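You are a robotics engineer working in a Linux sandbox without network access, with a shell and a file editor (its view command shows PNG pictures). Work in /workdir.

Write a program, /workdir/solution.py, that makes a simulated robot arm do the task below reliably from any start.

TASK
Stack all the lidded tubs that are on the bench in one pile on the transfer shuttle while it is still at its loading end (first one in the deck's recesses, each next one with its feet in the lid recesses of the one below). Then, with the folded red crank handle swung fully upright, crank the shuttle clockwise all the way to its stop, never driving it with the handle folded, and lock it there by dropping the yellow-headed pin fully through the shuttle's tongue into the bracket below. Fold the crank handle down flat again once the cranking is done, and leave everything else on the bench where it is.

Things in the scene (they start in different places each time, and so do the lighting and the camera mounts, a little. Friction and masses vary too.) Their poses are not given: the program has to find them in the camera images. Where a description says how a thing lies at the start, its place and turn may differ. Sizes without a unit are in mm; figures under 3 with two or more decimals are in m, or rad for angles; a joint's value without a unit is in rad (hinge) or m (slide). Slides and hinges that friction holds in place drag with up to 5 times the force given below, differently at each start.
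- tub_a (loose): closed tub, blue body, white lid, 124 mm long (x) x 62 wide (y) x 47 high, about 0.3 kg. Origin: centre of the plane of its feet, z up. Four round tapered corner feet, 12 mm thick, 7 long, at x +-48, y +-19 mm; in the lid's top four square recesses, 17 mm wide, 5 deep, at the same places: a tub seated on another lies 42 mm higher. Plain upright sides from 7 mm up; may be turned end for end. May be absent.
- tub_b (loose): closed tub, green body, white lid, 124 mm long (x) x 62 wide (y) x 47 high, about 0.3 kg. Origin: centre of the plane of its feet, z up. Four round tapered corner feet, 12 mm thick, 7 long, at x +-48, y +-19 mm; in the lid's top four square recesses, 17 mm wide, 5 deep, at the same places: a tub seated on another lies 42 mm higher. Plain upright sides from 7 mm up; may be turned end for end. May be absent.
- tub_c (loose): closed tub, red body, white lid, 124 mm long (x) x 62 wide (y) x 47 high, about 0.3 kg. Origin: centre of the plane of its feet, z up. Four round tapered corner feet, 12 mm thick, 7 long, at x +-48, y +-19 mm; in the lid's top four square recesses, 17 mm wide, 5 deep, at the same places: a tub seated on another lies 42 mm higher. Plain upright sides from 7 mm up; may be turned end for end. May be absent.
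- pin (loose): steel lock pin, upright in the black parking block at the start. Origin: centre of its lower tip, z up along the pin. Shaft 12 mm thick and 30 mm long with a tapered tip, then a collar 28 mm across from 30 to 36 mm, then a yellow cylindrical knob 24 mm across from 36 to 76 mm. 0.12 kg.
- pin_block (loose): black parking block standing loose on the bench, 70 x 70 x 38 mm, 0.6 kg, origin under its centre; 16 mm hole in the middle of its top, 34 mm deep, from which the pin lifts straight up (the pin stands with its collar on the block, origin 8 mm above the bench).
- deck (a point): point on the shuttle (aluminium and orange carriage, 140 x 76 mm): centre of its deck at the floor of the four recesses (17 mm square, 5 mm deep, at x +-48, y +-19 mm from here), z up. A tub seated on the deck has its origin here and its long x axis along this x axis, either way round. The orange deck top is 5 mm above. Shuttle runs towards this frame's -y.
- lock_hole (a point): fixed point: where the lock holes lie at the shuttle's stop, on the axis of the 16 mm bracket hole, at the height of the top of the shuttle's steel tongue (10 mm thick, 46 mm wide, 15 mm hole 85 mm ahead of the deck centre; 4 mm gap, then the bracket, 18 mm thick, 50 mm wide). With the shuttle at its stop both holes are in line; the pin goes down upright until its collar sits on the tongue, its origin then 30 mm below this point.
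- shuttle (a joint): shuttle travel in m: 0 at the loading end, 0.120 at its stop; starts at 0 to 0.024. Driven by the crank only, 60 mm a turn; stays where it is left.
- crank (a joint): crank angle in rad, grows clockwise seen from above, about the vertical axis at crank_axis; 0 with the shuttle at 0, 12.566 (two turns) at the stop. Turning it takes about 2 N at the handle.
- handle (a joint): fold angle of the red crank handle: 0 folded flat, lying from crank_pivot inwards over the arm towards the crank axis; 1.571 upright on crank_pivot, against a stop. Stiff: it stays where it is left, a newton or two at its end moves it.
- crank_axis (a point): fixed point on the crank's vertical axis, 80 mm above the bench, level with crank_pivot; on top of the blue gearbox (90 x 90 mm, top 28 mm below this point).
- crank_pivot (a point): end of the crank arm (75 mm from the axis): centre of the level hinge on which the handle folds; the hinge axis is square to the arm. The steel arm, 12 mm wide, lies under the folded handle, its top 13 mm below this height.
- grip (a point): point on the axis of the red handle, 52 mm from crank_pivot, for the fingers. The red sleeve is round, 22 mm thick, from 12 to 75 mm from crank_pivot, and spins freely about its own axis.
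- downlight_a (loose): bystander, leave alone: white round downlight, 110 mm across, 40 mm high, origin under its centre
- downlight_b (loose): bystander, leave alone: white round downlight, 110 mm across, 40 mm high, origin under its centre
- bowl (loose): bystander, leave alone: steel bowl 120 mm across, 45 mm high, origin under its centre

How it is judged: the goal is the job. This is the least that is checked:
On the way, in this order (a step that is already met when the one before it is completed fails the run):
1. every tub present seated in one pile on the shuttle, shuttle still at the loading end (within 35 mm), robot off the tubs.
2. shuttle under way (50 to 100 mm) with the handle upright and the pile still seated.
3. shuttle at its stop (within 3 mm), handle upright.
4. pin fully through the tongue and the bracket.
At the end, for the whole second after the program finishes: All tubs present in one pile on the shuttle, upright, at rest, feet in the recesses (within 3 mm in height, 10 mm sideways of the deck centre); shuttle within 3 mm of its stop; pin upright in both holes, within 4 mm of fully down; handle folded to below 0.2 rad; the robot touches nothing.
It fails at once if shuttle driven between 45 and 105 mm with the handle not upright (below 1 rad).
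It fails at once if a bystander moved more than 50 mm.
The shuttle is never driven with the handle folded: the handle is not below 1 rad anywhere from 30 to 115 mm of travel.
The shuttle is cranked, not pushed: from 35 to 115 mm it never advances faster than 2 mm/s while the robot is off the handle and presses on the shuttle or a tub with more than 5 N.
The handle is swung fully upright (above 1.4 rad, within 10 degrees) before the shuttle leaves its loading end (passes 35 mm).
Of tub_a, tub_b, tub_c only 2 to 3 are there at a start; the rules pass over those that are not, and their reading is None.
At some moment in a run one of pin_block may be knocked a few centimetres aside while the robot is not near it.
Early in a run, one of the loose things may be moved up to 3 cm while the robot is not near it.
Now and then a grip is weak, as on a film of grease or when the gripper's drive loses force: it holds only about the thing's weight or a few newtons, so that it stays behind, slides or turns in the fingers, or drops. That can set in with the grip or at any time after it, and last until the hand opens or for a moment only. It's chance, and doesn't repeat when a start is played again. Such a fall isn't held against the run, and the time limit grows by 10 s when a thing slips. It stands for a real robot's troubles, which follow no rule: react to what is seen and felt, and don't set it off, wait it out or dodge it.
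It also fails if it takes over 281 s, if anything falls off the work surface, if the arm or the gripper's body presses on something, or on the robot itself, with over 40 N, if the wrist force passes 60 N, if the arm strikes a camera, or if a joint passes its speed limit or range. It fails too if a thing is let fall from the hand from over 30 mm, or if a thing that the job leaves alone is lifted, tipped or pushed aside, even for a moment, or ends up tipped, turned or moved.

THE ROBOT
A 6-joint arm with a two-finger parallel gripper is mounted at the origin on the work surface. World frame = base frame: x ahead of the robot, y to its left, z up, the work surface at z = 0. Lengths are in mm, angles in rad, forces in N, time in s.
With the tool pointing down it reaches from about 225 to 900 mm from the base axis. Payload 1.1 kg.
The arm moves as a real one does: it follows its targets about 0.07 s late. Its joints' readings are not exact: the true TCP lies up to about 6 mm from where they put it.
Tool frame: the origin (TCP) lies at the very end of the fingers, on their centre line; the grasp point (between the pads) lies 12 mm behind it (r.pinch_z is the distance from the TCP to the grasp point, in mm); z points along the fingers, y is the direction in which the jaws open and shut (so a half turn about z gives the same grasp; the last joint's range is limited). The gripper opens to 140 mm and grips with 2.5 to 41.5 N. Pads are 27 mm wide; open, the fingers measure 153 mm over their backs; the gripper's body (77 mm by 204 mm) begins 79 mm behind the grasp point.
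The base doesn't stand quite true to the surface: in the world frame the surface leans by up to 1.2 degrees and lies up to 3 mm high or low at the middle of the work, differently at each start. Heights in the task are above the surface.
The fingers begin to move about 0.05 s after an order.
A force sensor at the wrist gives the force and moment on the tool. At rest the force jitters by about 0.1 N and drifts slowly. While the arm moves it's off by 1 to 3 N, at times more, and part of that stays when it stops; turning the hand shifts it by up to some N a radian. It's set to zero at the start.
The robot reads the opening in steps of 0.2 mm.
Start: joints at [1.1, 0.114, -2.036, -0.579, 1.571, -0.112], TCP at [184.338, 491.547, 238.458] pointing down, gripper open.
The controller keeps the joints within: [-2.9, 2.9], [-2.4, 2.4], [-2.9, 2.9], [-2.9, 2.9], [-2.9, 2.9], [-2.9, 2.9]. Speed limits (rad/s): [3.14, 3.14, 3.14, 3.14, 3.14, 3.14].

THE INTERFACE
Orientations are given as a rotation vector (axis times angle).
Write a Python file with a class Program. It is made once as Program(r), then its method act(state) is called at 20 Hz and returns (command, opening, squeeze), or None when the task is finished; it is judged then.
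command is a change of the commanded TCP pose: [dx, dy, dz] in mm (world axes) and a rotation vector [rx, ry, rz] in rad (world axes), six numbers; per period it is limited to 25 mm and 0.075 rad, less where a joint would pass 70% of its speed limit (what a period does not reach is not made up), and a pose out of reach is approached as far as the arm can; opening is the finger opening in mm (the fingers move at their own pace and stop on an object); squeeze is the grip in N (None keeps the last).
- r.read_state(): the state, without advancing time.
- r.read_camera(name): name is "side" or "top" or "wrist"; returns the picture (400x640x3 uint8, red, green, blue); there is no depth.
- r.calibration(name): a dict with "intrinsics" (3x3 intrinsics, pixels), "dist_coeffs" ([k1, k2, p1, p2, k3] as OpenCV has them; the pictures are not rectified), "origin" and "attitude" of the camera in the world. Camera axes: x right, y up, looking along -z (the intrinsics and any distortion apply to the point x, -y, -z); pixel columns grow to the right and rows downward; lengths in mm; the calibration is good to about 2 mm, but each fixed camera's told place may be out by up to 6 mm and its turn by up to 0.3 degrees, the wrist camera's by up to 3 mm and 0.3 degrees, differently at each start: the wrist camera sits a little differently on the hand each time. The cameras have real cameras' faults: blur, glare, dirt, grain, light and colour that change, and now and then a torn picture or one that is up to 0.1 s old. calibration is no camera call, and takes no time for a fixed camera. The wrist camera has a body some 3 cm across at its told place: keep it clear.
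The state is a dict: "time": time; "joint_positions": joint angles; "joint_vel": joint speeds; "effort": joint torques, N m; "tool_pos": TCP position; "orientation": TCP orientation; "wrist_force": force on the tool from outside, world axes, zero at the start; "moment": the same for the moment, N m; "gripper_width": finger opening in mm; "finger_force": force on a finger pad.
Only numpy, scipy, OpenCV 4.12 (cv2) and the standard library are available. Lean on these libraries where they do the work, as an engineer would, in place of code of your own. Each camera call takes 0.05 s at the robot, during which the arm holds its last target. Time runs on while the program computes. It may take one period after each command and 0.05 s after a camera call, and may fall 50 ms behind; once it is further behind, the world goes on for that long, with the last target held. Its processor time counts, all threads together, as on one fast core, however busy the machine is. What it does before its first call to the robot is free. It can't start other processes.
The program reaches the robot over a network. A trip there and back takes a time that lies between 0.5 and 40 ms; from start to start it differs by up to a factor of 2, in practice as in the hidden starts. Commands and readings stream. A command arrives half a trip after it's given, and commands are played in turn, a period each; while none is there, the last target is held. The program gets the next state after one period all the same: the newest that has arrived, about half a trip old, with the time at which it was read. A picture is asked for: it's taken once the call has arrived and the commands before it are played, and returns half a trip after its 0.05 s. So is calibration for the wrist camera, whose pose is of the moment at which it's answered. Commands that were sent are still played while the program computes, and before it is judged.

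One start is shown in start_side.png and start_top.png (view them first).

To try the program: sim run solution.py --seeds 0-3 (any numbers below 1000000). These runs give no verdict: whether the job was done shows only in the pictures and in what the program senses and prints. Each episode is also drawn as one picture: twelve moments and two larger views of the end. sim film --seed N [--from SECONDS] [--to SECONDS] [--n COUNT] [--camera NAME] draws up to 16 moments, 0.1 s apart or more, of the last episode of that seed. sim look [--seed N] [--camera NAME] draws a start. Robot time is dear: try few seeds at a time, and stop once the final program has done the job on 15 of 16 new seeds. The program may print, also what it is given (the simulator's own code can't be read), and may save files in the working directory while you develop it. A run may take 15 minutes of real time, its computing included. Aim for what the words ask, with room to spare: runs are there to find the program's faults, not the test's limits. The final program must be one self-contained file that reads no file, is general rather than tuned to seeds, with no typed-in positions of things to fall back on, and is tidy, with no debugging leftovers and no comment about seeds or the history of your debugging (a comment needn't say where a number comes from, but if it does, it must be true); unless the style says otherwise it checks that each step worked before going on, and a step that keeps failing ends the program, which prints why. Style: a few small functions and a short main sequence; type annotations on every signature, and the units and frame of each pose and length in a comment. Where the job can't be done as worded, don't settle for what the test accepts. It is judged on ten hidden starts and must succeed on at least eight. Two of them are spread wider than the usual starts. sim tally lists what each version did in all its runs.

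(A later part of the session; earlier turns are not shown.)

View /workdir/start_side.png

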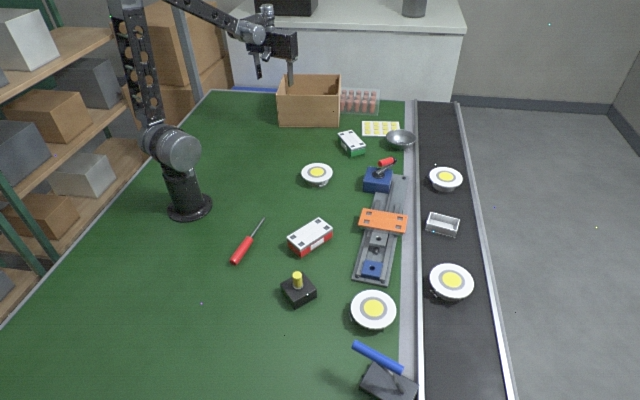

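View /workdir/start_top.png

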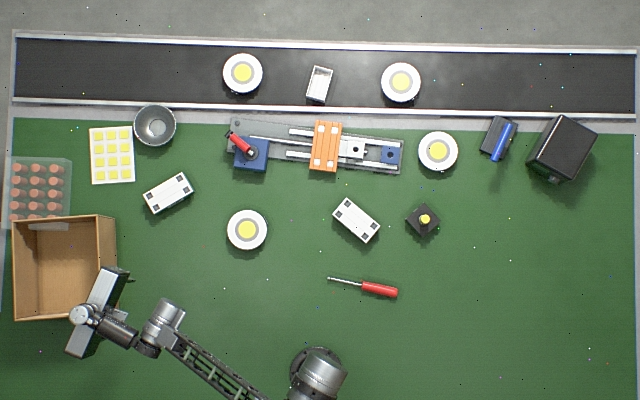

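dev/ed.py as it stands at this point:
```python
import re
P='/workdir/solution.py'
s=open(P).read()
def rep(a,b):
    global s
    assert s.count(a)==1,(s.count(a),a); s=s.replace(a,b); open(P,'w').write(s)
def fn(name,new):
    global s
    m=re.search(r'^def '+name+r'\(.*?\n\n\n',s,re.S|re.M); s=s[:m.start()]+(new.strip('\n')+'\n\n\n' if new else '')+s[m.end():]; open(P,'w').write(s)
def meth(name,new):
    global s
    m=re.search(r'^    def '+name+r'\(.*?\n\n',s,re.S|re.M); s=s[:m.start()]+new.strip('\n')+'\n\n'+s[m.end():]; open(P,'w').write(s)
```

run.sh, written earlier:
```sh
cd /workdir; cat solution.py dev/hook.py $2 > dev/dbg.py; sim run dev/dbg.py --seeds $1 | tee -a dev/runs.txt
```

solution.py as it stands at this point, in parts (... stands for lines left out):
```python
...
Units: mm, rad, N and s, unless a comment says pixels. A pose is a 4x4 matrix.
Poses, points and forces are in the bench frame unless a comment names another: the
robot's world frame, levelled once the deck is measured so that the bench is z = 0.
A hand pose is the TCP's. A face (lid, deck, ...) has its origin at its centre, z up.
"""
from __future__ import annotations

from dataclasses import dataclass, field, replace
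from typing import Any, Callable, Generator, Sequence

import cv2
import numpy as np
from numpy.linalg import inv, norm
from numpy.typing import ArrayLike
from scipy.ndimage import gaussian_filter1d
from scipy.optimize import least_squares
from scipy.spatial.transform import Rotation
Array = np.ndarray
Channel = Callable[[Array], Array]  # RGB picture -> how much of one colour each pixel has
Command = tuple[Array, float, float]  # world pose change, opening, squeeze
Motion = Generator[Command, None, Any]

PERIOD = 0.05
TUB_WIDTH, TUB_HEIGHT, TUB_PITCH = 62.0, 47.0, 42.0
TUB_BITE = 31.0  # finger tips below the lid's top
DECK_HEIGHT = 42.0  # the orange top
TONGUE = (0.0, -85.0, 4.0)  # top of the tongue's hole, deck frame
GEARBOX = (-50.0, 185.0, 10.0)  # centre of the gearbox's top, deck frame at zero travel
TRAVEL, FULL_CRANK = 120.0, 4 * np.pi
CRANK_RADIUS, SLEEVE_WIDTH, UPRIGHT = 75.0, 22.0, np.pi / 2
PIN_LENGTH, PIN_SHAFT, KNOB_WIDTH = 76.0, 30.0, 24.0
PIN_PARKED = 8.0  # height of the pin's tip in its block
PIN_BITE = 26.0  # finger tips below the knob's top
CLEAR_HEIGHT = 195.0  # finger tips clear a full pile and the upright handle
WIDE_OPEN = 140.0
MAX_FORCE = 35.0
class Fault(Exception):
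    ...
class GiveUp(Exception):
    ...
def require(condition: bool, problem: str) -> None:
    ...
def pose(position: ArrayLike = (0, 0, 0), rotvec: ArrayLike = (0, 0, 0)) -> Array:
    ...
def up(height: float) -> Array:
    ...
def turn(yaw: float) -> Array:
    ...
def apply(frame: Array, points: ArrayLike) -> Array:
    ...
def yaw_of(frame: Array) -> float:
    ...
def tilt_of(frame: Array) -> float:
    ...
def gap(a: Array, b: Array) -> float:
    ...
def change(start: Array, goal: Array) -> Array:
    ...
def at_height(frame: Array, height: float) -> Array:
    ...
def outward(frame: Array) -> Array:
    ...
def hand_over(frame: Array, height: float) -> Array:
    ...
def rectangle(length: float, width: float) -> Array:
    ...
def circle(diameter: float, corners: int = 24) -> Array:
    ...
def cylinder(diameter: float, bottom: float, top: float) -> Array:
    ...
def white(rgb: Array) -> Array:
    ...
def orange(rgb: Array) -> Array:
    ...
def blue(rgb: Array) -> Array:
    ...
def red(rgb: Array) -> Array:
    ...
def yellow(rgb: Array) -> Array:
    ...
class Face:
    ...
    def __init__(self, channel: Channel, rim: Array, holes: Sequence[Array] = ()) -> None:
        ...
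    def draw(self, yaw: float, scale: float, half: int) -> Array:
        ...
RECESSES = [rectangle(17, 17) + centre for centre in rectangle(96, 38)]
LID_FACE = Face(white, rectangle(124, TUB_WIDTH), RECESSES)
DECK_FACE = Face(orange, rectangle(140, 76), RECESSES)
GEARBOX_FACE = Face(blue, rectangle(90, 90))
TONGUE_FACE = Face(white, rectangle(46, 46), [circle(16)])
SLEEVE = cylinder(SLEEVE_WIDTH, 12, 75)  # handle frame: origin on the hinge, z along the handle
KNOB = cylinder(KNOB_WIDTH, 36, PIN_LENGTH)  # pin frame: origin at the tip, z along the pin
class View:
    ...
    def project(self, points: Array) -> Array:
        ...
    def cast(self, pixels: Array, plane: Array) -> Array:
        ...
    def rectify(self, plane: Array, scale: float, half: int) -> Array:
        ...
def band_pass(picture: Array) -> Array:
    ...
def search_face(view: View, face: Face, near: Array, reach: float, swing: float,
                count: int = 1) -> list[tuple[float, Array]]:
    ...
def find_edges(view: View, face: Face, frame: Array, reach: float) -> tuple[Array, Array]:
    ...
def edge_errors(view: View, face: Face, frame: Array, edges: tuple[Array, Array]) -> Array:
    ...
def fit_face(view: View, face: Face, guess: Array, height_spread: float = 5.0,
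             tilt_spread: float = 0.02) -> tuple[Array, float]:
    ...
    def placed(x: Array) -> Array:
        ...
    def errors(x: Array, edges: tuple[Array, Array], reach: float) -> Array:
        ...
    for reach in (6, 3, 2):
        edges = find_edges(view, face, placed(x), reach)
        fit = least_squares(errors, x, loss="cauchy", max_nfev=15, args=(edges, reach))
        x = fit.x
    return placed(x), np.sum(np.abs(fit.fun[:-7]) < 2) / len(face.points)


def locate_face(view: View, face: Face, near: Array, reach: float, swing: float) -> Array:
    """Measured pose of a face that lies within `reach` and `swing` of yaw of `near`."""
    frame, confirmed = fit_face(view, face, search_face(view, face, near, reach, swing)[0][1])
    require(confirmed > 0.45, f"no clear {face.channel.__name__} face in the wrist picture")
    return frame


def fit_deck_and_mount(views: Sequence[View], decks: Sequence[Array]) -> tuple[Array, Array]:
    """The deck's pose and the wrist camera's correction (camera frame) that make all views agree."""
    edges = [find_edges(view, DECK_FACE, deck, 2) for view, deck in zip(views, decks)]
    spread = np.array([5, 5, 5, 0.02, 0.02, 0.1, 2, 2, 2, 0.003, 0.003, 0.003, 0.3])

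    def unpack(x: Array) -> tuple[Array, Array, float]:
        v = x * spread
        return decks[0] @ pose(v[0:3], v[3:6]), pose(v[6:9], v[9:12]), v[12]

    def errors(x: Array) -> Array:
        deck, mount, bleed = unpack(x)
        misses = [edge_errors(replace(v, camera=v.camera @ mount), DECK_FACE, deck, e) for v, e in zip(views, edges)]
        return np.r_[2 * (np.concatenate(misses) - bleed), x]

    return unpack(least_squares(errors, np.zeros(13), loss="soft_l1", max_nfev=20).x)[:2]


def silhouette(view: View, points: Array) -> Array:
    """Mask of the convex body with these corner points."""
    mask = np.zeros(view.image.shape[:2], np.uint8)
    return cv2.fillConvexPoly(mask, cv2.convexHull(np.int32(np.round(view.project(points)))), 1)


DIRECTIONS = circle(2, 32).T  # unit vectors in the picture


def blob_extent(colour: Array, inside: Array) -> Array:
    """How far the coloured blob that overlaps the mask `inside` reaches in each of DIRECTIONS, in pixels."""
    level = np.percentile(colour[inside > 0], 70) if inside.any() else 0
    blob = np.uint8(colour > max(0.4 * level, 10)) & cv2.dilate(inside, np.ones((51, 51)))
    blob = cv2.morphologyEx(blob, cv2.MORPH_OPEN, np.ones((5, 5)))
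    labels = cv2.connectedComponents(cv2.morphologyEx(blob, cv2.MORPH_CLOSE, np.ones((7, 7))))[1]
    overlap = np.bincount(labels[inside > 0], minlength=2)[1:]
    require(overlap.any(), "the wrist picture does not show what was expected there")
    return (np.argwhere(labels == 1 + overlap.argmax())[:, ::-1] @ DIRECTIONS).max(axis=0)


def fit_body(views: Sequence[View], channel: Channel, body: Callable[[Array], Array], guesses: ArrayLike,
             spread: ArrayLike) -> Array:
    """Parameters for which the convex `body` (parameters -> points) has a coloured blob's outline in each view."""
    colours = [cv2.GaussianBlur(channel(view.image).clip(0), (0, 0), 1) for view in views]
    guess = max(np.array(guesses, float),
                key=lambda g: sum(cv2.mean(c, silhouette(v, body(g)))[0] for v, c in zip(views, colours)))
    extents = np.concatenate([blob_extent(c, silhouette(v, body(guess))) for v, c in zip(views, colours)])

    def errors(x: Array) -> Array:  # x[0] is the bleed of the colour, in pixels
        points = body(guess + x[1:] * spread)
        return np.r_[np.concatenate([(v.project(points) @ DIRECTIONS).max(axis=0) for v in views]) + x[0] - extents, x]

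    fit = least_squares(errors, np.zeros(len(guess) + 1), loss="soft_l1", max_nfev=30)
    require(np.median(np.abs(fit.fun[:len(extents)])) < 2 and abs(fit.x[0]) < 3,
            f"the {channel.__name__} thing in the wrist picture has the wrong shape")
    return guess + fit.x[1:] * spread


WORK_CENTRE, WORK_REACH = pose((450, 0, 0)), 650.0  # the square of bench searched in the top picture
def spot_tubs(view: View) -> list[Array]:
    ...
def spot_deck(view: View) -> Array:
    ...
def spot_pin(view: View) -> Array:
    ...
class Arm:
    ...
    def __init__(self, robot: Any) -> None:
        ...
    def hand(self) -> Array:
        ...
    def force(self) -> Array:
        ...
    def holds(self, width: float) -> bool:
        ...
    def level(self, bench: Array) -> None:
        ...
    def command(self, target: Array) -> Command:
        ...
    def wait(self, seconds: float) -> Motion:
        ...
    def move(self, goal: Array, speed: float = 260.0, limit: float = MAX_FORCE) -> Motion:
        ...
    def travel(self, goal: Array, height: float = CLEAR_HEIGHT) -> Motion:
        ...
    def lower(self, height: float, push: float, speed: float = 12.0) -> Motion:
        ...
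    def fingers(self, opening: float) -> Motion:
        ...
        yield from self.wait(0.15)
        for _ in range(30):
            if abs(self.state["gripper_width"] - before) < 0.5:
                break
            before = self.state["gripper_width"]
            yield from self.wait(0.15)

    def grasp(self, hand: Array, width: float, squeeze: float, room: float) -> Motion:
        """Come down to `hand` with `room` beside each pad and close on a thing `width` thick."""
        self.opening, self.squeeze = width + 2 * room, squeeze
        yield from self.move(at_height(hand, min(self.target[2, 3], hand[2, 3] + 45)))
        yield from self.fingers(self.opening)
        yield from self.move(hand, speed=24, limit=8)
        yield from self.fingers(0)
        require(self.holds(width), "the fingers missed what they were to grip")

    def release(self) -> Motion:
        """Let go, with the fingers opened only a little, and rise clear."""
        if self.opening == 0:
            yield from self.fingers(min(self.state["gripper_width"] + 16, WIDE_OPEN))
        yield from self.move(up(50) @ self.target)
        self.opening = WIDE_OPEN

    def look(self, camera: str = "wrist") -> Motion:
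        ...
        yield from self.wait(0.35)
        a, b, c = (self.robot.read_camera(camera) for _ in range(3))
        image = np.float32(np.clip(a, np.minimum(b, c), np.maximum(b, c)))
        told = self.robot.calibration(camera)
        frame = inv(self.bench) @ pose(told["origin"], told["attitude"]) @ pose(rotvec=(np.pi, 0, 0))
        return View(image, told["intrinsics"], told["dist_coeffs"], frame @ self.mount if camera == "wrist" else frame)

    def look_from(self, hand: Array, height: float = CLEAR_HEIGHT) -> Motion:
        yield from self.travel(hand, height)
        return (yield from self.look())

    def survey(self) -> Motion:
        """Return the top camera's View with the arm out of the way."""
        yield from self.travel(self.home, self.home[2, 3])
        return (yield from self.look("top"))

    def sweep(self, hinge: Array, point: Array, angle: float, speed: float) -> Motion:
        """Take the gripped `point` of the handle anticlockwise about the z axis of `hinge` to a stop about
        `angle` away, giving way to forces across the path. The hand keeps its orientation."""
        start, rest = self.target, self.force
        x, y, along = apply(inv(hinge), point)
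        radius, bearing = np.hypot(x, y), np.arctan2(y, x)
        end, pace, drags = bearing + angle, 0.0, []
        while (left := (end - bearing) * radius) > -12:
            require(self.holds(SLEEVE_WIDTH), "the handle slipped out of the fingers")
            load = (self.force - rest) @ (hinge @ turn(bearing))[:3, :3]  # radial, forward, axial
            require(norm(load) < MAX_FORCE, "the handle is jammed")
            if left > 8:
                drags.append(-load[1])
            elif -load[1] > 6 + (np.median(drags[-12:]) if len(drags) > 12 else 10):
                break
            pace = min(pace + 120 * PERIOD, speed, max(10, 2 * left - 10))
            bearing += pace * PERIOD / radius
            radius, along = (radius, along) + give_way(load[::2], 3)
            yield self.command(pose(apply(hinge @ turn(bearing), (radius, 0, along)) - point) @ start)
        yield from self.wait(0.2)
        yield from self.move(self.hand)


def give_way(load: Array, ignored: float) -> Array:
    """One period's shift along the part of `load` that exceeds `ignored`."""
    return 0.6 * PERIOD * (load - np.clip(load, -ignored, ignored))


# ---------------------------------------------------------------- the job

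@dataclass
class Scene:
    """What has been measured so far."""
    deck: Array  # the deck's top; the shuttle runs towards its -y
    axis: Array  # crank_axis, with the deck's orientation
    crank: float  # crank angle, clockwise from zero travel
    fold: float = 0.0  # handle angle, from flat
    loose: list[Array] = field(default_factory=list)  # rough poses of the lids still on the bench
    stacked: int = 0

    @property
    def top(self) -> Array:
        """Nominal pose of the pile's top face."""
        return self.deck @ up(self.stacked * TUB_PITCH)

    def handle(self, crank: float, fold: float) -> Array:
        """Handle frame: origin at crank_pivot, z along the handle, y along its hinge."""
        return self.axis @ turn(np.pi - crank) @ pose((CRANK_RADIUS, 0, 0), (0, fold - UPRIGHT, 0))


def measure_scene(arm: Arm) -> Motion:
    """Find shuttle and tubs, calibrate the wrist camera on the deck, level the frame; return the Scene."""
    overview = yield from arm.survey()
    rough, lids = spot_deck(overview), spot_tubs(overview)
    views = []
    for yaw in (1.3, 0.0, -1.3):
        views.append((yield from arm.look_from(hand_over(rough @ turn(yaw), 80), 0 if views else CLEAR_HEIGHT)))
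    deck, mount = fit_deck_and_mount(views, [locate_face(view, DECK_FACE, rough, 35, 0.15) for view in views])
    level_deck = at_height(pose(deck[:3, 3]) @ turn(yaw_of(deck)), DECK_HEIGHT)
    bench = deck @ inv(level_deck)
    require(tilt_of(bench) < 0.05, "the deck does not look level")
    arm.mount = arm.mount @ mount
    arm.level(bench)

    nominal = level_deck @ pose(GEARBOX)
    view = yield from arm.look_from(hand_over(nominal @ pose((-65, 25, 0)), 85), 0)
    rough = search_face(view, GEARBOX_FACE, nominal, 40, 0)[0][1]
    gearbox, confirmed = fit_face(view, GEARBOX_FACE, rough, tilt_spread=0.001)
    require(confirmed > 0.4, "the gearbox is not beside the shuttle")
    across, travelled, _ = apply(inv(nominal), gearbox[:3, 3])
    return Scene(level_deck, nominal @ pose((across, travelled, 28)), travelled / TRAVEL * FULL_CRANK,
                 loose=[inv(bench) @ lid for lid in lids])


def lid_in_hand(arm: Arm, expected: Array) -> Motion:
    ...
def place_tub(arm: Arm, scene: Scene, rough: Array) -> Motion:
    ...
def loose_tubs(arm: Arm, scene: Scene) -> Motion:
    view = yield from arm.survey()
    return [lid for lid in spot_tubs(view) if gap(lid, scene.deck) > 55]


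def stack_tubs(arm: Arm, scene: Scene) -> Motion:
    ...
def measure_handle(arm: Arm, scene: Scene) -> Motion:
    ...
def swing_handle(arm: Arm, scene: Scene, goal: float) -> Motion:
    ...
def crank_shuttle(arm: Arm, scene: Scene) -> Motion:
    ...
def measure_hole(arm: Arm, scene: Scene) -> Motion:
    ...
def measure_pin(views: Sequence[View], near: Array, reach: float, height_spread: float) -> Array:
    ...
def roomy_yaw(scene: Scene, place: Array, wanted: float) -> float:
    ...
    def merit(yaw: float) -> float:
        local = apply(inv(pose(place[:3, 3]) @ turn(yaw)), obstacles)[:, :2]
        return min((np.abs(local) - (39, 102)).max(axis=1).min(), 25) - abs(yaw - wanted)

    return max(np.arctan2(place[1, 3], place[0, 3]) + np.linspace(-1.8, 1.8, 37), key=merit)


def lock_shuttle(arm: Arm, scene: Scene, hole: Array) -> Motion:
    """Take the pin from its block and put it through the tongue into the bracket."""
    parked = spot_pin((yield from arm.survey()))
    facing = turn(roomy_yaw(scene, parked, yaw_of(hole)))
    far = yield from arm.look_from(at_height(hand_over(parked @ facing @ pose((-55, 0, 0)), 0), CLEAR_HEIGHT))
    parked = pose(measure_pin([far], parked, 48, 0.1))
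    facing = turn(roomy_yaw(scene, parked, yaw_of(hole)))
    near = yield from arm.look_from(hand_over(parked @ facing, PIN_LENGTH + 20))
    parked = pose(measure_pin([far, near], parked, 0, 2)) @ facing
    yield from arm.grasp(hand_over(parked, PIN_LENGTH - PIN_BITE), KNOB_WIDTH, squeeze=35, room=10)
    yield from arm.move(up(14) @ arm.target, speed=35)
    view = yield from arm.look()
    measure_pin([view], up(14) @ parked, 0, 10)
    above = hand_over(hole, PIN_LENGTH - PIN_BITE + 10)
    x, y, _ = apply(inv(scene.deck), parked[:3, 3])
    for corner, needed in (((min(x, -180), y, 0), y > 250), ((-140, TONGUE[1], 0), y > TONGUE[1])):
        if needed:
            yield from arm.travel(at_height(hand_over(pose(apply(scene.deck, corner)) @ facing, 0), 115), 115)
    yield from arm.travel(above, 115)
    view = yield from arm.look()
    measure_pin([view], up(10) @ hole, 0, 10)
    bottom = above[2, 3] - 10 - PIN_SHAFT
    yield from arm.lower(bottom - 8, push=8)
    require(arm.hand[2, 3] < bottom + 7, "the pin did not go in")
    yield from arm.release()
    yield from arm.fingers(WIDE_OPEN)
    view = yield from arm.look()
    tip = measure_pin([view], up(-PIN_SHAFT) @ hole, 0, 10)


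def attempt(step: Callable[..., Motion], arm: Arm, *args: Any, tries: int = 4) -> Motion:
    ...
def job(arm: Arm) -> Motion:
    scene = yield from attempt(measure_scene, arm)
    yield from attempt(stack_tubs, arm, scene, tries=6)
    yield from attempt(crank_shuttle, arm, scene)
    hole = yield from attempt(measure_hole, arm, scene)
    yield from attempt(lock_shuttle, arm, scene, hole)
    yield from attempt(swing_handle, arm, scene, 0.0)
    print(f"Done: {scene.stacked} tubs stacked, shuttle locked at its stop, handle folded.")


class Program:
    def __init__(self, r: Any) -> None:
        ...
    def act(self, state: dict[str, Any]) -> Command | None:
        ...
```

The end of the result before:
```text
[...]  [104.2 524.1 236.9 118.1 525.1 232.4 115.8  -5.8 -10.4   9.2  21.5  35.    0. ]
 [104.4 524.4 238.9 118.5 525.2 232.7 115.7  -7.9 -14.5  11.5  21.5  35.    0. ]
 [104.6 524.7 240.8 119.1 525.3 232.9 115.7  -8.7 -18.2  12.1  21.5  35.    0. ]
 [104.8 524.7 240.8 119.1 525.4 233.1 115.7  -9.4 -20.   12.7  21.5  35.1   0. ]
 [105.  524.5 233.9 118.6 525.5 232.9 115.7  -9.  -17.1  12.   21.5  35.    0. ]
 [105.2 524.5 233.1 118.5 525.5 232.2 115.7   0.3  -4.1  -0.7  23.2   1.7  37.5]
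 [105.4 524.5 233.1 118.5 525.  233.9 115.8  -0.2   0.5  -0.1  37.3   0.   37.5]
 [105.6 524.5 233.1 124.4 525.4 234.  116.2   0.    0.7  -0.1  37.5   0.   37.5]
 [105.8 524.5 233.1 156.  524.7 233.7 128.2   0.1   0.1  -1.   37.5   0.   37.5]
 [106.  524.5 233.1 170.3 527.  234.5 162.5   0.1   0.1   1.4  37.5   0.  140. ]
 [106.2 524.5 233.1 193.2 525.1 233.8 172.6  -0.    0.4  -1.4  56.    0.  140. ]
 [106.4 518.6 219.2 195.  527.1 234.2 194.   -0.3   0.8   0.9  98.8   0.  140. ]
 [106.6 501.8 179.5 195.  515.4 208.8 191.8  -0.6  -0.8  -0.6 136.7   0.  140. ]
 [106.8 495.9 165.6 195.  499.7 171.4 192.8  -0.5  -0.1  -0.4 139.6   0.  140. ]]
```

```bash
cd /workdir/dev; cat > e2.py <<'E'
from ed import *
rep('DECK_HEIGHT = 42.0','DECK_HEIGHT = 40.0')
rep('(-50.0, 185.0, 10.0)','(-50.0, 185.0, 12.0)')
fn('blob_extent','''
def blob_extent(colour: Array, inside: Array, floor: float) -> Array:
    """How far the coloured blob that overlaps the mask `inside` reaches in each of DIRECTIONS, in pixels.
    Shaded parts count down to the share `floor` of the blob's colour."""
    level = np.percentile(colour[inside > 0], 70) if inside.any() else 0
    threshold = np.maximum(cv2.dilate(colour, np.ones((5, 5))) / 2, max(floor * level, 8))
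    blob = np.uint8(colour > threshold) & cv2.dilate(inside, np.ones((51, 51)))
    blob = cv2.morphologyEx(blob, cv2.MORPH_OPEN, np.ones((5, 5)))
    labels = cv2.connectedComponents(cv2.morphologyEx(blob, cv2.MORPH_CLOSE, np.ones((7, 7))))[1]
    overlap = np.bincount(labels[inside > 0], minlength=2)[1:]
    require(overlap.any(), "the wrist picture does not show what was expected there")
    return (np.argwhere(labels == 1 + overlap.argmax())[:, ::-1] @ DIRECTIONS).max(axis=0)
''')
rep('spread: ArrayLike) -> Array:','spread: ArrayLike, floor: float = 0.15) -> Array:')
rep('silhouette(v, body(guess)))','silhouette(v, body(guess)), floor)')
rep('< 2 and abs(fit.x[0]) < 3','< 3 and abs(fit.x[0]) < 6')
fn('locate_face','''
def locate_face(view: View, face: Face, near: Array, reach: float, swing: float) -> Array:
    """Measured pose of a level face that lies within `reach` and `swing` of yaw of `near`."""
    frame, confirmed = fit_face(view, face, search_face(view, face, near, reach, swing)[0][1])
    require(confirmed > 0.45, f"no clear {face.channel.__name__} face in the wrist picture")
    return frame


def locate_lid(view: View, near: Array) -> Array | None:
    """Measured pose of a lid about `near`, also if its tub lies aslant on something; None if there is none."""
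    best, most = None, 0.5
    for rise, roll, pitch in product((0, 18), (0, 0.35, -0.35), (0, 0.3, -0.3)):
        plane = near @ pose((0, 0, rise), (roll, pitch, 0))
        score, rough = search_face(view, LID_FACE, plane, 55, np.pi / 2)[0]
        with suppress(Fault):
            lid, confirmed = fit_face(view, LID_FACE, rough, height_spread=10, tilt_spread=0.1)
            if score > 0.3 and confirmed > most:
                best, most = outward(lid), confirmed
        if most > 0.8:
            break
    return best
''')
rep('from dataclasses import dataclass, field, replace\n','from contextlib import suppress\nfrom dataclasses import dataclass, field, replace\nfrom itertools import product\n')
fn('spot_tubs','''
def spot_tubs(view: View, visited: Sequence[Array] = ()) -> list[Array]:
    """Rough poses of the lids in the top picture; a doubtful match counts until it has been `visited`."""
    matches = search_face(view, LID_FACE, WORK_CENTRE @ up(TUB_HEIGHT), WORK_REACH, np.pi / 2, count=3)
    return [lid for score, lid in matches
            if 250 < norm(lid[:2, 3]) < 820 and score > (0.62 if any(gap(lid, v) < 20 for v in visited) else 0.53)]
''')
meth('move','''
    def move(self, goal: Array, speed: float = 260.0, limit: float = 20.0) -> Motion:
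        """Go straight to `goal` at a mean `speed`, never turning the hand's x past the direction to the base.
        Back off if the force grows by more than `limit`."""
        start, rest = self.target, self.force
        shift, spin = goal[:3, 3] - start[:3, 3], yaw_of(goal) - yaw_of(start)
        lean = change(turn(spin) @ start, goal)[3:]
        seconds = max(norm(shift) / speed, np.sqrt(norm(shift) / 300), (abs(spin) + norm(lean)) / 0.85, 0.2)
        passed = [start]
        for share in (1 - np.cos(np.linspace(0, np.pi, int(seconds / PERIOD) + 2)[1:])) / 2:
            if norm(self.force - rest) > limit and norm(self.force) > norm(rest):
                yield from (self.command(earlier) for earlier in passed[-2:-9:-1])
                raise Fault("the hand ran into something")
            target = pose(rotvec=share * lean) @ turn(share * spin) @ start
            target[:3, 3] = start[:3, 3] + share * shift
            passed.append(target)
            yield self.command(target)
''')
meth('grasp','''
    def grasp(self, hand: Array, width: float, squeeze: float, room: float) -> Motion:
        """Come down to `hand` with `room` beside each pad and close on a thing `width` thick."""
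        self.opening, self.squeeze = width + 2 * room, squeeze
        yield from self.travel(hand @ up(-45), self.target[2, 3])
        yield from self.fingers(self.opening)
        yield from self.move(hand, speed=24, limit=8)
        yield from self.fingers(0)
        require(self.holds(width), "the fingers missed what they were to grip")
''')
rep('''        self.opening, self.squeeze = width + 2 * room, squeeze
        yield from self.travel(hand @ up(-45), self.target[2, 3])
        yield from self.fingers(self.opening)
''','''        self.squeeze = squeeze
        yield from self.fingers(width + 2 * room)
        yield from self.travel(hand @ up(-45), self.target[2, 3])
        yield from self.wait(0.2)
''')
rep('''        yield from self.move(up(50) @ self.target)
        self.opening = WIDE_OPEN
''','''        yield from self.move(self.target @ up(-50))
''')
meth('look_from','''
    def look_from(self, hand: Array, height: float = CLEAR_HEIGHT) -> Motion:
        """Travel to `hand` and return the wrist camera's View between wide open fingers."""
        yield from self.travel(hand, height)
        if self.opening != WIDE_OPEN:
            yield from self.fingers(WIDE_OPEN)
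        view = yield from self.look()
        if norm(change(self.target, self.hand) * (1, 1, 1, 150, 150, 150)) > 5:
            self.target = self.hand  # the controller cut a command short
        return view
''')
rep('''nominal @ pose((-65, 25, 0)), 85), 0)''','''nominal @ pose((-65, 25, 0)), 110), 160)''')
rep('''    stacked: int = 0
''','''    visited: list[Array] = field(default_factory=list)  # where the wrist camera has looked for a lid
    stacked: int = 0
    pin: Array | None = None  # the pin's tip, once the pin has been let go in the tongue
''')
rep('''    def handle(self, crank''','''    @property
    def seat(self) -> Array:
        """Nominal pose of the next tub's lid."""
        return self.top @ up(TUB_PITCH)

    def handle(self, crank''')
fn('place_tub','''
def carry_tub(arm: Arm, scene: Scene, lid: Array) -> Motion:
    """Lift the gripped tub, whose lid is at `lid`, onto the pile. If it slides, set it down where it is."""
    grasp, held = arm.target, inv(arm.hand) @ lid
    try:
        yield from arm.move(up(14) @ grasp, speed=35)
        held = yield from lid_in_hand(arm, held)
        above = up(30) @ scene.seat @ inv(held)
        near_crank = apply(inv(scene.deck), lid[:3, 3])[1] > 100
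        yield from arm.travel(above, max(above[2, 3], 155 if near_crank else 122))
        held = yield from lid_in_hand(arm, held)
        yield from arm.move(up(10) @ scene.seat @ inv(held), speed=28, limit=10)
    except Fault:
        if arm.holds(TUB_WIDTH):
            yield from arm.lower(min(grasp[2, 3], scene.top[2, 3]), push=5, speed=25)
        raise
    yield from arm.lower(arm.target[2, 3] - 15, push=8)


def check_pile(arm: Arm, scene: Scene) -> Motion:
    """Count a tub that is newly seated on the pile; one that lies there unseated is the next to be picked."""
    view = yield from arm.look_from(hand_over(scene.seat, 60), scene.seat[2, 3] + 60)
    lid = locate_lid(view, scene.seat)
    require(lid is not None and lid[2, 3] > scene.seat[2, 3] - 20, "no new tub is on the pile")
    miss = inv(scene.seat) @ lid
    if norm(miss[:2, 3]) > 7 or abs(miss[2, 3]) > 3 or tilt_of(miss) > 0.035:
        scene.loose = [lid]
        raise Fault("the tub is not seated")
    scene.stacked += 1


def place_tub(arm: Arm, scene: Scene, rough: Array) -> Motion:
    """Move the tub whose lid is near `rough` onto the pile."""
    scene.visited.append(rough)
    lid = locate_lid((yield from arm.look_from(hand_over(outward(rough), 90))), rough)
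    require(lid is not None, "no tub is where the top picture showed one")
    bite = TUB_BITE if gap(lid, scene.axis) > 140 else 20  # keeps the gripper's body above the handle
    yield from arm.grasp(lid @ pose((0, 0, -bite), (np.pi, 0, 0)), TUB_WIDTH, squeeze=35, room=7)
    try:
        yield from carry_tub(arm, scene, lid)
    except Fault as fault:
        if gap(arm.target, scene.deck) > 30:
            raise
        print(f"{arm.state['time']:.0f} s, above the pile: {fault}")
    yield from arm.release()
    yield from check_pile(arm, scene)
''')
rep('''    view = yield from arm.survey()
    return [lid for lid in spot_tubs(view) if''','''    """Return the rough poses of the lids that are not on the pile."""
    view = yield from arm.survey()
    return [lid for lid in spot_tubs(view, scene.visited) if''')
rep('if len(drags) > 12 else 10','if len(drags) > 12 else 5')
fn('lock_shuttle','''
def find_pin(arm: Arm, scene: Scene, yaw: float) -> Motion:
    """Return the pose of the parked pin's tip, turned as near to `yaw` as there is room for the hand."""
    pin = spot_pin((yield from arm.survey()))
    overhead = hand_over(pin @ turn(roomy_yaw(scene, pin, yaw)) @ pose((-45, 0, 0)), 0)
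    far = yield from arm.look_from(at_height(overhead, CLEAR_HEIGHT))
    pin = pose(measure_pin([far], pin, 48, 0.1))
    facing = turn(roomy_yaw(scene, pin, yaw))
    near = yield from arm.look_from(hand_over(pin @ facing, PIN_LENGTH + 20))
    return pose(measure_pin([far, near], pin, 0, 1)) @ facing


def pin_in_hand(arm: Arm) -> Motion:
    """Return how far the held pin's tip is below the finger tips."""
    view = yield from arm.look()
    require(arm.holds(KNOB_WIDTH), "the pin slipped out of the fingers")
    guesses = [(PIN_LENGTH - PIN_BITE + slide,) for slide in range(-12, 25, 6)]
    return fit_body([view], yellow, lambda x: KNOB + apply(arm.hand, (0, 0, x[0])), guesses, (10,), floor=0.4)[0]


def carry_pin(arm: Arm, scene: Scene, hole: Array) -> Motion:
    """Lift the gripped pin and take it low round the handle and the pile to above the hole."""
    grasp, height = arm.target, 125.0
    yield from arm.move(up(14) @ grasp, speed=35)
    if (yield from pin_in_hand(arm)) > PIN_LENGTH - PIN_BITE + 8:
        yield from arm.lower(grasp[2, 3], push=5)
        raise Fault("the pin slid in the fingers")
    x, y, _ = apply(inv(scene.deck), grasp[:3, 3])
    for corner, needed in (((min(x, -180), y, 0), y > 250), ((-140, TONGUE[1], 0), y > -70)):  # deck frame
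        if needed:
            place = pose(apply(scene.deck, corner)) @ turn(yaw_of(grasp))
            yield from arm.travel(at_height(hand_over(place, 0), height), height)
    yield from arm.travel(at_height(hand_over(hole, 0), height), height)


def insert_pin(arm: Arm, hole: Array) -> Motion:
    """Lower the held pin until its collar sits on the tongue, feeling round the hole if the tip catches."""
    length = yield from pin_in_hand(arm)
    for x, y in [(0, 0), *circle(6, 6)]:
        yield from arm.travel(hand_over(hole @ pose((x, y, 0)), length + 8), hole[2, 3] + length + 8)
        yield from arm.lower(hole[2, 3] - PIN_SHAFT + length - 9, push=8, speed=15)
        if not arm.holds(KNOB_WIDTH):
            return
        length = yield from pin_in_hand(arm)
        if arm.hand[2, 3] - length < hole[2, 3] - PIN_SHAFT + 8:
            return
    raise GiveUp("the pin does not go into the holes")


def lock_shuttle(arm: Arm, scene: Scene, hole: Array) -> Motion:
    """Put the pin through the tongue into the bracket and check from two sides that it is fully down."""
    pin = scene.pin
    if pin is None:
        pin = yield from find_pin(arm, scene, yaw_of(hole))
    yield from arm.grasp(hand_over(pin, PIN_LENGTH - PIN_BITE), KNOB_WIDTH, squeeze=35, room=10)
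    yield from carry_pin(arm, scene, hole)
    yield from insert_pin(arm, hole)
    yield from arm.release()
    scene.pin, views = hole @ up(-PIN_SHAFT), []
    for side in (-40, 80):
        views.append((yield from arm.look_from(hand_over(hole @ pose((0, side, 0)), 110), hole[2, 3] + 110)))
    scene.pin = pose(measure_pin(views, scene.pin, 0, 10)) @ turn(yaw_of(hole))
    require(abs(scene.pin[2, 3] - hole[2, 3] + PIN_SHAFT) < 5, "the pin is not fully down")
''')
E
python3 e2.py; time bash run.sh 5-12; for t in $(ls -t log_*.txt | head -8); do echo $t; grep -E 'body|WEAK|!!|blue' $t; grep -B1 -m1 yellow $t | head -1; grep lower $t | tail -1; done
```

```text
seed 5: ran (160.39 s, 1.8 s of it while the program computed)
  peaks (forces smoothed over 0.04 s; joint_speed as a share of its limit): {'wrist_N': 17.76, 'joint_speed': 0.64}
  printed:
    tag 92284
    Done: 3 tubs stacked, shuttle locked at its stop, handle folded.
seed 6: ran (141.28 s, 1.52 s of it while the program computed)
  peaks (forces smoothed over 0.04 s; joint_speed as a share of its limit): {'wrist_N': 18.62, 'joint_speed': 0.47}
  printed:
    tag 47559
    Done: 2 tubs stacked, shuttle locked at its stop, handle folded.
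seed 7: ran (141.82 s, 1.62 s of it while the program computed)
  peaks (forces smoothed over 0.04 s; joint_speed as a share of its limit): {'wrist_N': 26.09, 'joint_speed': 0.45}
  printed:
    tag 59522
    Done: 2 tubs stacked, shuttle locked at its stop, handle folded.
seed 8: ran (145.96 s, 1.69 s of it while the program computed)
  peaks (forces smoothed over 0.04 s; joint_speed as a share of its limit): {'wrist_N': 16.19, 'joint_speed': 0.55}
  printed:
    tag 27636
    Done: 2 tubs stacked, shuttle locked at its stop, handle folded.
seed 9: ran (156.59 s, 1.87 s of it while the program computed)
  peaks (forces smoothed over 0.04 s; joint_speed as a share of its limit): {'wrist_N': 17.49, 'joint_speed': 0.53}
  printed:
    tag 19312
    Done: 3 tubs stacked, shuttle locked at its stop, handle folded.
seed 10: ran (143.05 s, 1.58 s of it while the program computed)
  peaks (forces smoothed over 0.04 s; joint_speed as a share of its limit): {'wrist_N': 17.16, 'joint_speed': 0.54}
  printed:
    tag 46140
    Done: 2 tubs stacked, shuttle locked at its stop, handle folded.
seed 11: ran (147.51 s, 1.57 s of it while the program computed)
  peaks (forces smoothed over 0.04 s; joint_speed as a share of its limit): {'wrist_N': 18.57, 'joint_speed': 0.49}
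  printed:
    tag 72700
    118 s, lock_shuttle: the yellow thing in the wrist picture has the wrong shape
    129 s, lock_shuttle: the wrist picture does not show what was expected there
    137 s, lock_shuttle: the yellow thing in the wrist picture has the wrong shape
    145 s, lock_shuttle: the wrist picture does not show what was expected there
    Stopped: lock_shuttle failed 4 times.
seed 12: ran (155.75 s, 1.86 s of it while the program computed)
  peaks (forces smoothed over 0.04 s; joint_speed as a share of its limit): {'wrist_N': 14.44, 'joint_speed': 0.47}
  printed:
    tag 74600
    Done: 3 tubs stacked, shuttle locked at its stop, handle folded.
seed 5 drawn, picture: /workdir/pics/film_15_5.png
seed 6 drawn, picture: /workdir/pics/film_15_6.png
seed 7 drawn, picture: /workdir/pics/film_15_7.png
seed 8 drawn, picture: /workdir/pics/film_15_8.png
seed 9 drawn, picture: /workdir/pics/film_15_9.png
seed 10 drawn, picture: /workdir/pics/film_15_10.png
seed 11 drawn, picture: /workdir/pics/film_15_11.png
seed 12 drawn, picture: /workdir/pics/film_15_12.png
8 run
log_74600.txt
[11.9 v4] face blue [546.   227.7   45.3   -0.03  -0.01  -4.23] 0.9 d [-1.1 -0.4 -6.7]
[19.6 v5] WEAK 15.7 61.91 [ 455. -170.   20.]
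[19.9 v5] WEAK end 8 61.91
[69.4 v19] body red [2.346 0.064] hand [474.1 311.5 195.7]
[82.7 v21] body red [2.359 1.548] hand [477.  313.9 195.3]
[104.6 v23] body red [12.572  1.561] hand [460.6 345.8 195.5]
[118.6 v27] body yellow [429.592 124.264   8.   ] hand [430.2 170.1 195.2]
[120.2 v28] body yellow [429.561 124.355   7.797] hand [429.8 124.3 104.7]
[124.9 v29] body yellow [51.217] hand [429.6 124.6  72.2]
[127.8 v30] body yellow [51.166] hand [ 569.4 -162.9  125.2]
[131.7 v31] body yellow [53.595] hand [ 569.7 -163.5   69.8]
[136.1 v33] body yellow [ 569.503 -163.437   16.101] hand [ 649.3 -169.2  154.5]
[140.3 v35] body red [12.572  1.56 ] hand [459.9 345.2 195.2]
[154.1 v37] body red [12.574 -0.004] hand [460.2 345.5 195.7]
!! Done: 3 tubs stacked, shuttle locked at its stop, handle folded.
[110.0 v25] face white [ 569.2  -163.3    44.      3.1    -0.21  -93.94] 0.93 d [2.  1.6 0. ]
[131.3 v30] lower from [ 569.2 -163.3  103.2] to [ 570.5 -163.8   69.9] min 56.2
log_46140.txt
[12.1 v4] face blue [572.3  190.6   47.7   -0.02   0.02  -4.35] 0.9 d [-0.6 -0.1 -4.3]
[55.4 v15] body red [2.108 0.187] hand [483.7 256.5 195.5]
[68.8 v17] body red [2.126 1.551] hand [485.  258.5 195.3]
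[91.3 v19] body red [12.567  1.572] hand [486.3 308.3 195.7]
[105.5 v23] body yellow [ 390.013 -186.883    7.999] hand [ 388.9 -144.9  195.4]
[107.2 v24] body yellow [ 389.729 -187.039    7.532] hand [ 390.5 -187.2  105.3]
[111.9 v25] body yellow [50.127] hand [ 389.7 -186.8   72.2]
[112.7 v25] WEAK 15.6 23.575 [ 392. -188.  123.]
[113.9 v26] body yellow [50.145] hand [ 592.1 -202.3  125.3]
[118.6 v27] body yellow [42.415] hand [ 592.2 -202.    56.9]
[118.6 v27] WEAK end 114 23.575
[123.2 v29] body yellow [ 591.844 -202.537   13.971] hand [ 672.  -209.2  156.5]
[127.5 v31] body red [12.568  1.573] hand [486.2 308.1 195.4]
[141.4 v33] body red [12.569  0.022] hand [486.6 308.4 195.8]
!! Done: 2 tubs stacked, shuttle locked at its stop, handle folded.
[96.8 v21] face white [ 592.1  -202.2    45.6     0.03    0.01  -94.56] 0.98 d [ 0.4 -0.1  1.6]
[118.3 v26] lower from [ 592.1 -202.2  103.8] to [ 592.3 -202.1   57. ] min 56.8
log_72700.txt
[11.9 v4] face blue [592.5  242.8   46.7   -0.03   0.01  -6.24] 0.91 d [-0.8 -0.2 -5.3]
[54.1 v15] body red [2.109 0.132] hand [504.9 310.  196.3]
[67.7 v17] body red [2.126 1.563] hand [507.8 313.9 196. ]
[90.2 v19] body red [12.566  1.567] hand [511.5 364.4 196.5]
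[103.7 v23] body yellow [317.806 339.27    8.   ] hand [285.1 373.1 196.2]
[105.3 v24] body yellow [318.103 339.617   7.544] hand [318.2 339.5 105.4]
[110.0 v25] body yellow [51.843] hand [318.5 340.2  72.9]
[113.9 v26] body yellow [51.424] hand [ 601.7 -148.8  126. ]
!! 118 s, lock_shuttle: the yellow thing in the wrist picture has the wrong shape
!! 129 s, lock_shuttle: the wrist picture does not show what was expected there
!! 137 s, lock_shuttle: the yellow thing in the wrist picture has the wrong shape
!! 145 s, lock_shuttle: the wrist picture does not show what was expected there
!! Stopped: lock_shuttle failed 4 times.
[95.7 v21] face white [ 601.4  -149.3    44.      1.04   -0.1   -96.25] 1.0 d [1.8 1.  0. ]
[117.8 v26] lower from [ 601.4 -149.3  103.5] to [ 602.5 -148.9   67.1] min 56.5
log_19312.txt
[12.2 v4] face blue [585.4  220.7   48.3   -0.02   0.02   4.13] 0.9 d [ 1.5  0.  -3.7]
[67.9 v19] body red [0.55  0.208] hand [546.6 361.7 196. ]
[81.7 v21] body red [0.55  1.561] hand [552.  362.8 195.9]
[105.2 v23] body red [12.572  1.56 ] hand [482.9 324.2 195.5]
[119.2 v27] body yellow [ 456.34  -304.208    7.999] hand [ 453.8 -262.4  195.5]
[120.8 v28] body yellow [ 456.015 -304.505    6.386] hand [ 456.6 -304.   104.9]
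[125.6 v29] body yellow [47.679] hand [ 456.  -304.4   71.3]
[127.7 v30] body yellow [54.351] hand [ 664.6 -163.7  125.1]
[132.1 v31] body yellow [54.748] hand [ 664.8 -164.2   67.1]
[136.7 v33] body yellow [ 664.612 -165.243   13.542] hand [ 744.4 -159.4  154.9]
[141.0 v35] body red [12.572  1.56 ] hand [483.4 324.5 195.2]
[154.9 v37] body red [12.573  0.026] hand [483.6 324.7 195.6]
!! Done: 3 tubs stacked, shuttle locked at its stop, handle folded.
[110.7 v25] face white [ 664.4  -164.4    44.      0.06    0.02  -85.83] 0.87 d [ 1.4  0.4 -0. ]
[131.8 v30] lower from [ 664.4 -164.4  106.3] to [ 665.5 -164.4   67.1] min 59.3
log_92284.txt
[12.4 v4] face blue [621.   165.8   47.6   -0.01   0.01  -2.78] 0.88 d [ 1.  -0.6 -4.4]
[72.0 v19] body red [2.337 0.131] hand [546.1 247.3 196. ]
[85.8 v21] body red [2.34  1.568] hand [549.2 250.2 195.8]
[107.8 v23] body red [12.564  1.57 ] hand [531.9 281.4 195.7]
[122.0 v27] body yellow [554.968   9.647   7.999] hand [553.9  48.1 195.8]
[123.7 v28] body yellow [555.073   9.395   5.92 ] hand [554.9  10.1 104.7]
[128.5 v29] body yellow [50.02] hand [555.3  10.4  71. ]
[131.2 v30] body yellow [50.864] hand [ 654.8 -224.4  125.8]
[135.6 v31] body yellow [51.252] hand [ 654.8 -224.9   62.8]
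[140.2 v33] body yellow [ 654.447 -226.497   13.596] hand [ 734.9 -228.6  155.1]
[144.5 v35] body red [12.564  1.569] hand [531.4 281.  195.4]
[158.7 v37] body red [12.57   0.013] hand [531.7 281.2 195.8]
!! Done: 3 tubs stacked, shuttle locked at its stop, handle folded.
[113.3 v25] face white [ 654.3  -225.5    43.9     1.23   -0.04  -92.7 ] 0.99 d [ 2.6  0.6 -0.1]
[135.3 v30] lower from [ 654.3 -225.5  102.8] to [ 655.4 -225.1   62.8] min 55.8
log_59522.txt
[11.7 v4] face blue [511.6  286.5   46.7    0.01   0.02  -3.16] 0.9 d [-0.1  0.1 -5.3]
[52.9 v15] body red [0.806 0.042] hand [533.5 431.  196.6]
[67.2 v17] body red [0.843 1.569] hand [534.3 431.2 196.6]
[90.5 v19] body red [12.567  1.566] hand [424.4 403.8 196.5]
[104.7 v23] body yellow [ 417.641 -215.643    7.999] hand [ 418.7 -179.2  196. ]
[106.2 v24] body yellow [ 417.155 -215.93     6.469] hand [ 418.3 -215.4  105.7]
[110.8 v24] WEAK 10.6 23.779999999999998 [ 417. -216.   68.]
[110.9 v24] WEAK end 4 23.369999999999997
[111.0 v25] body yellow [56.57] hand [ 417.5 -214.9   71.7]
[112.8 v26] body yellow [56.77] hand [ 539.4 -104.4  125.7]
[117.3 v27] body yellow [55.409] hand [ 539.2 -104.3   68.4]
[121.7 v29] body yellow [ 538.968 -105.989   15.482] hand [ 619.6 -109.4  155.4]
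[126.0 v31] body red [12.567  1.566] hand [423.5 402.9 196.3]
[140.2 v33] body red [12.572  0.011] hand [423.9 403.1 196.5]
!! Done: 2 tubs stacked, shuttle locked at its stop, handle folded.
[96.0 v21] face white [ 539.1  -105.2    44.      1.31   -0.07  -93.35] 0.92 d [0.5 0.6 0. ]
[116.9 v26] lower from [ 539.1 -105.2  108.8] to [ 540.  -104.5   68.3] min 61.8
log_27636.txt
[12.0 v4] face blue [573.7  231.1   46.9   -0.01  -0.01   4.33] 0.91 d [ 1.   0.4 -5.1]
[53.8 v15] body red [0.607 0.158] hand [540.7 374.1 196.6]
[67.5 v17] body red [0.606 1.562] hand [548.2 375.8 196.5]
[91.0 v19] body red [12.568  1.553] hand [472.6 336.1 196.2]
[104.9 v23] body yellow [ 379.935 -214.33     8.   ] hand [ 376.  -176.7  196. ]
[106.5 v24] body yellow [ 379.658 -214.502   10.675] hand [ 380.6 -214.2  105.9]
[111.3 v25] body yellow [52.483] hand [ 379.9 -213.7   76. ]
[113.5 v26] body yellow [52.637] hand [ 654.5 -151.6  126. ]
[117.8 v27] body yellow [41.448] hand [ 654.1 -151.9   67.1]
[121.6 v28] body yellow [51.672] hand [ 654.3 -154.    67.2]
[126.1 v30] body yellow [ 654.004 -154.618   16.206] hand [ 734.5 -145.9  155.6]
[130.4 v32] body red [12.569  1.553] hand [471.3 334.9 195.8]
[144.3 v34] body red [12.567  0.001] hand [471.8 335.2 196.2]
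!! Done: 2 tubs stacked, shuttle locked at its stop, handle folded.
[96.5 v21] face white [ 654.   -152.6    44.1     2.11    0.16  -85.94] 0.98 d [2.6 1.7 0.1]
[121.2 v27] lower from [ 654.2 -155.6   93.4] to [ 655.  -154.1   67.2] min 46.5
log_47559.txt
[11.8 v4] face blue [561.6  277.    57.2   -0.     0.04  -1.27] 0.92 d [2.7 0.8 5.2]
[52.1 v15] body red [0.621 0.227] hand [551.3 423.1 196.3]
[65.9 v17] body red [0.621 1.567] hand [552.3 423.1 196.3]
[89.3 v19] body red [12.57   1.549] hand [470.5 391.1 196.1]
[103.5 v23] body yellow [ 370.79  -411.418    7.999] hand [ 364.6 -376.6  195.8]
[105.0 v24] body yellow [ 370.489 -411.336    8.34 ] hand [ 371.2 -410.7  105.1]
[109.8 v25] body yellow [51.493] hand [ 370.7 -410.7   73.4]
[112.4 v26] body yellow [51.831] hand [ 602.5 -112.1  125.2]
[116.9 v27] body yellow [51.228] hand [ 602.8 -112.4   63. ]
[121.4 v29] body yellow [ 602.333 -114.174   15.013] hand [ 683.  -114.8  155.2]
[125.7 v31] body red [12.571  1.548] hand [469.9 390.5 195.8]
[139.6 v33] body red [12.569  0.003] hand [470.3 390.9 196. ]
!! Done: 2 tubs stacked, shuttle locked at its stop, handle folded.
[94.8 v21] face white [ 602.4  -113.3    44.      0.03   -0.    -91.44] 0.98 d [0.3 0.8 0. ]
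[116.6 v26] lower from [ 602.4 -113.3  103.9] to [ 603.7 -112.6   63. ] min 56.9

real	9m47.771s
user	0m0.033s
sys	0m0.021s
```

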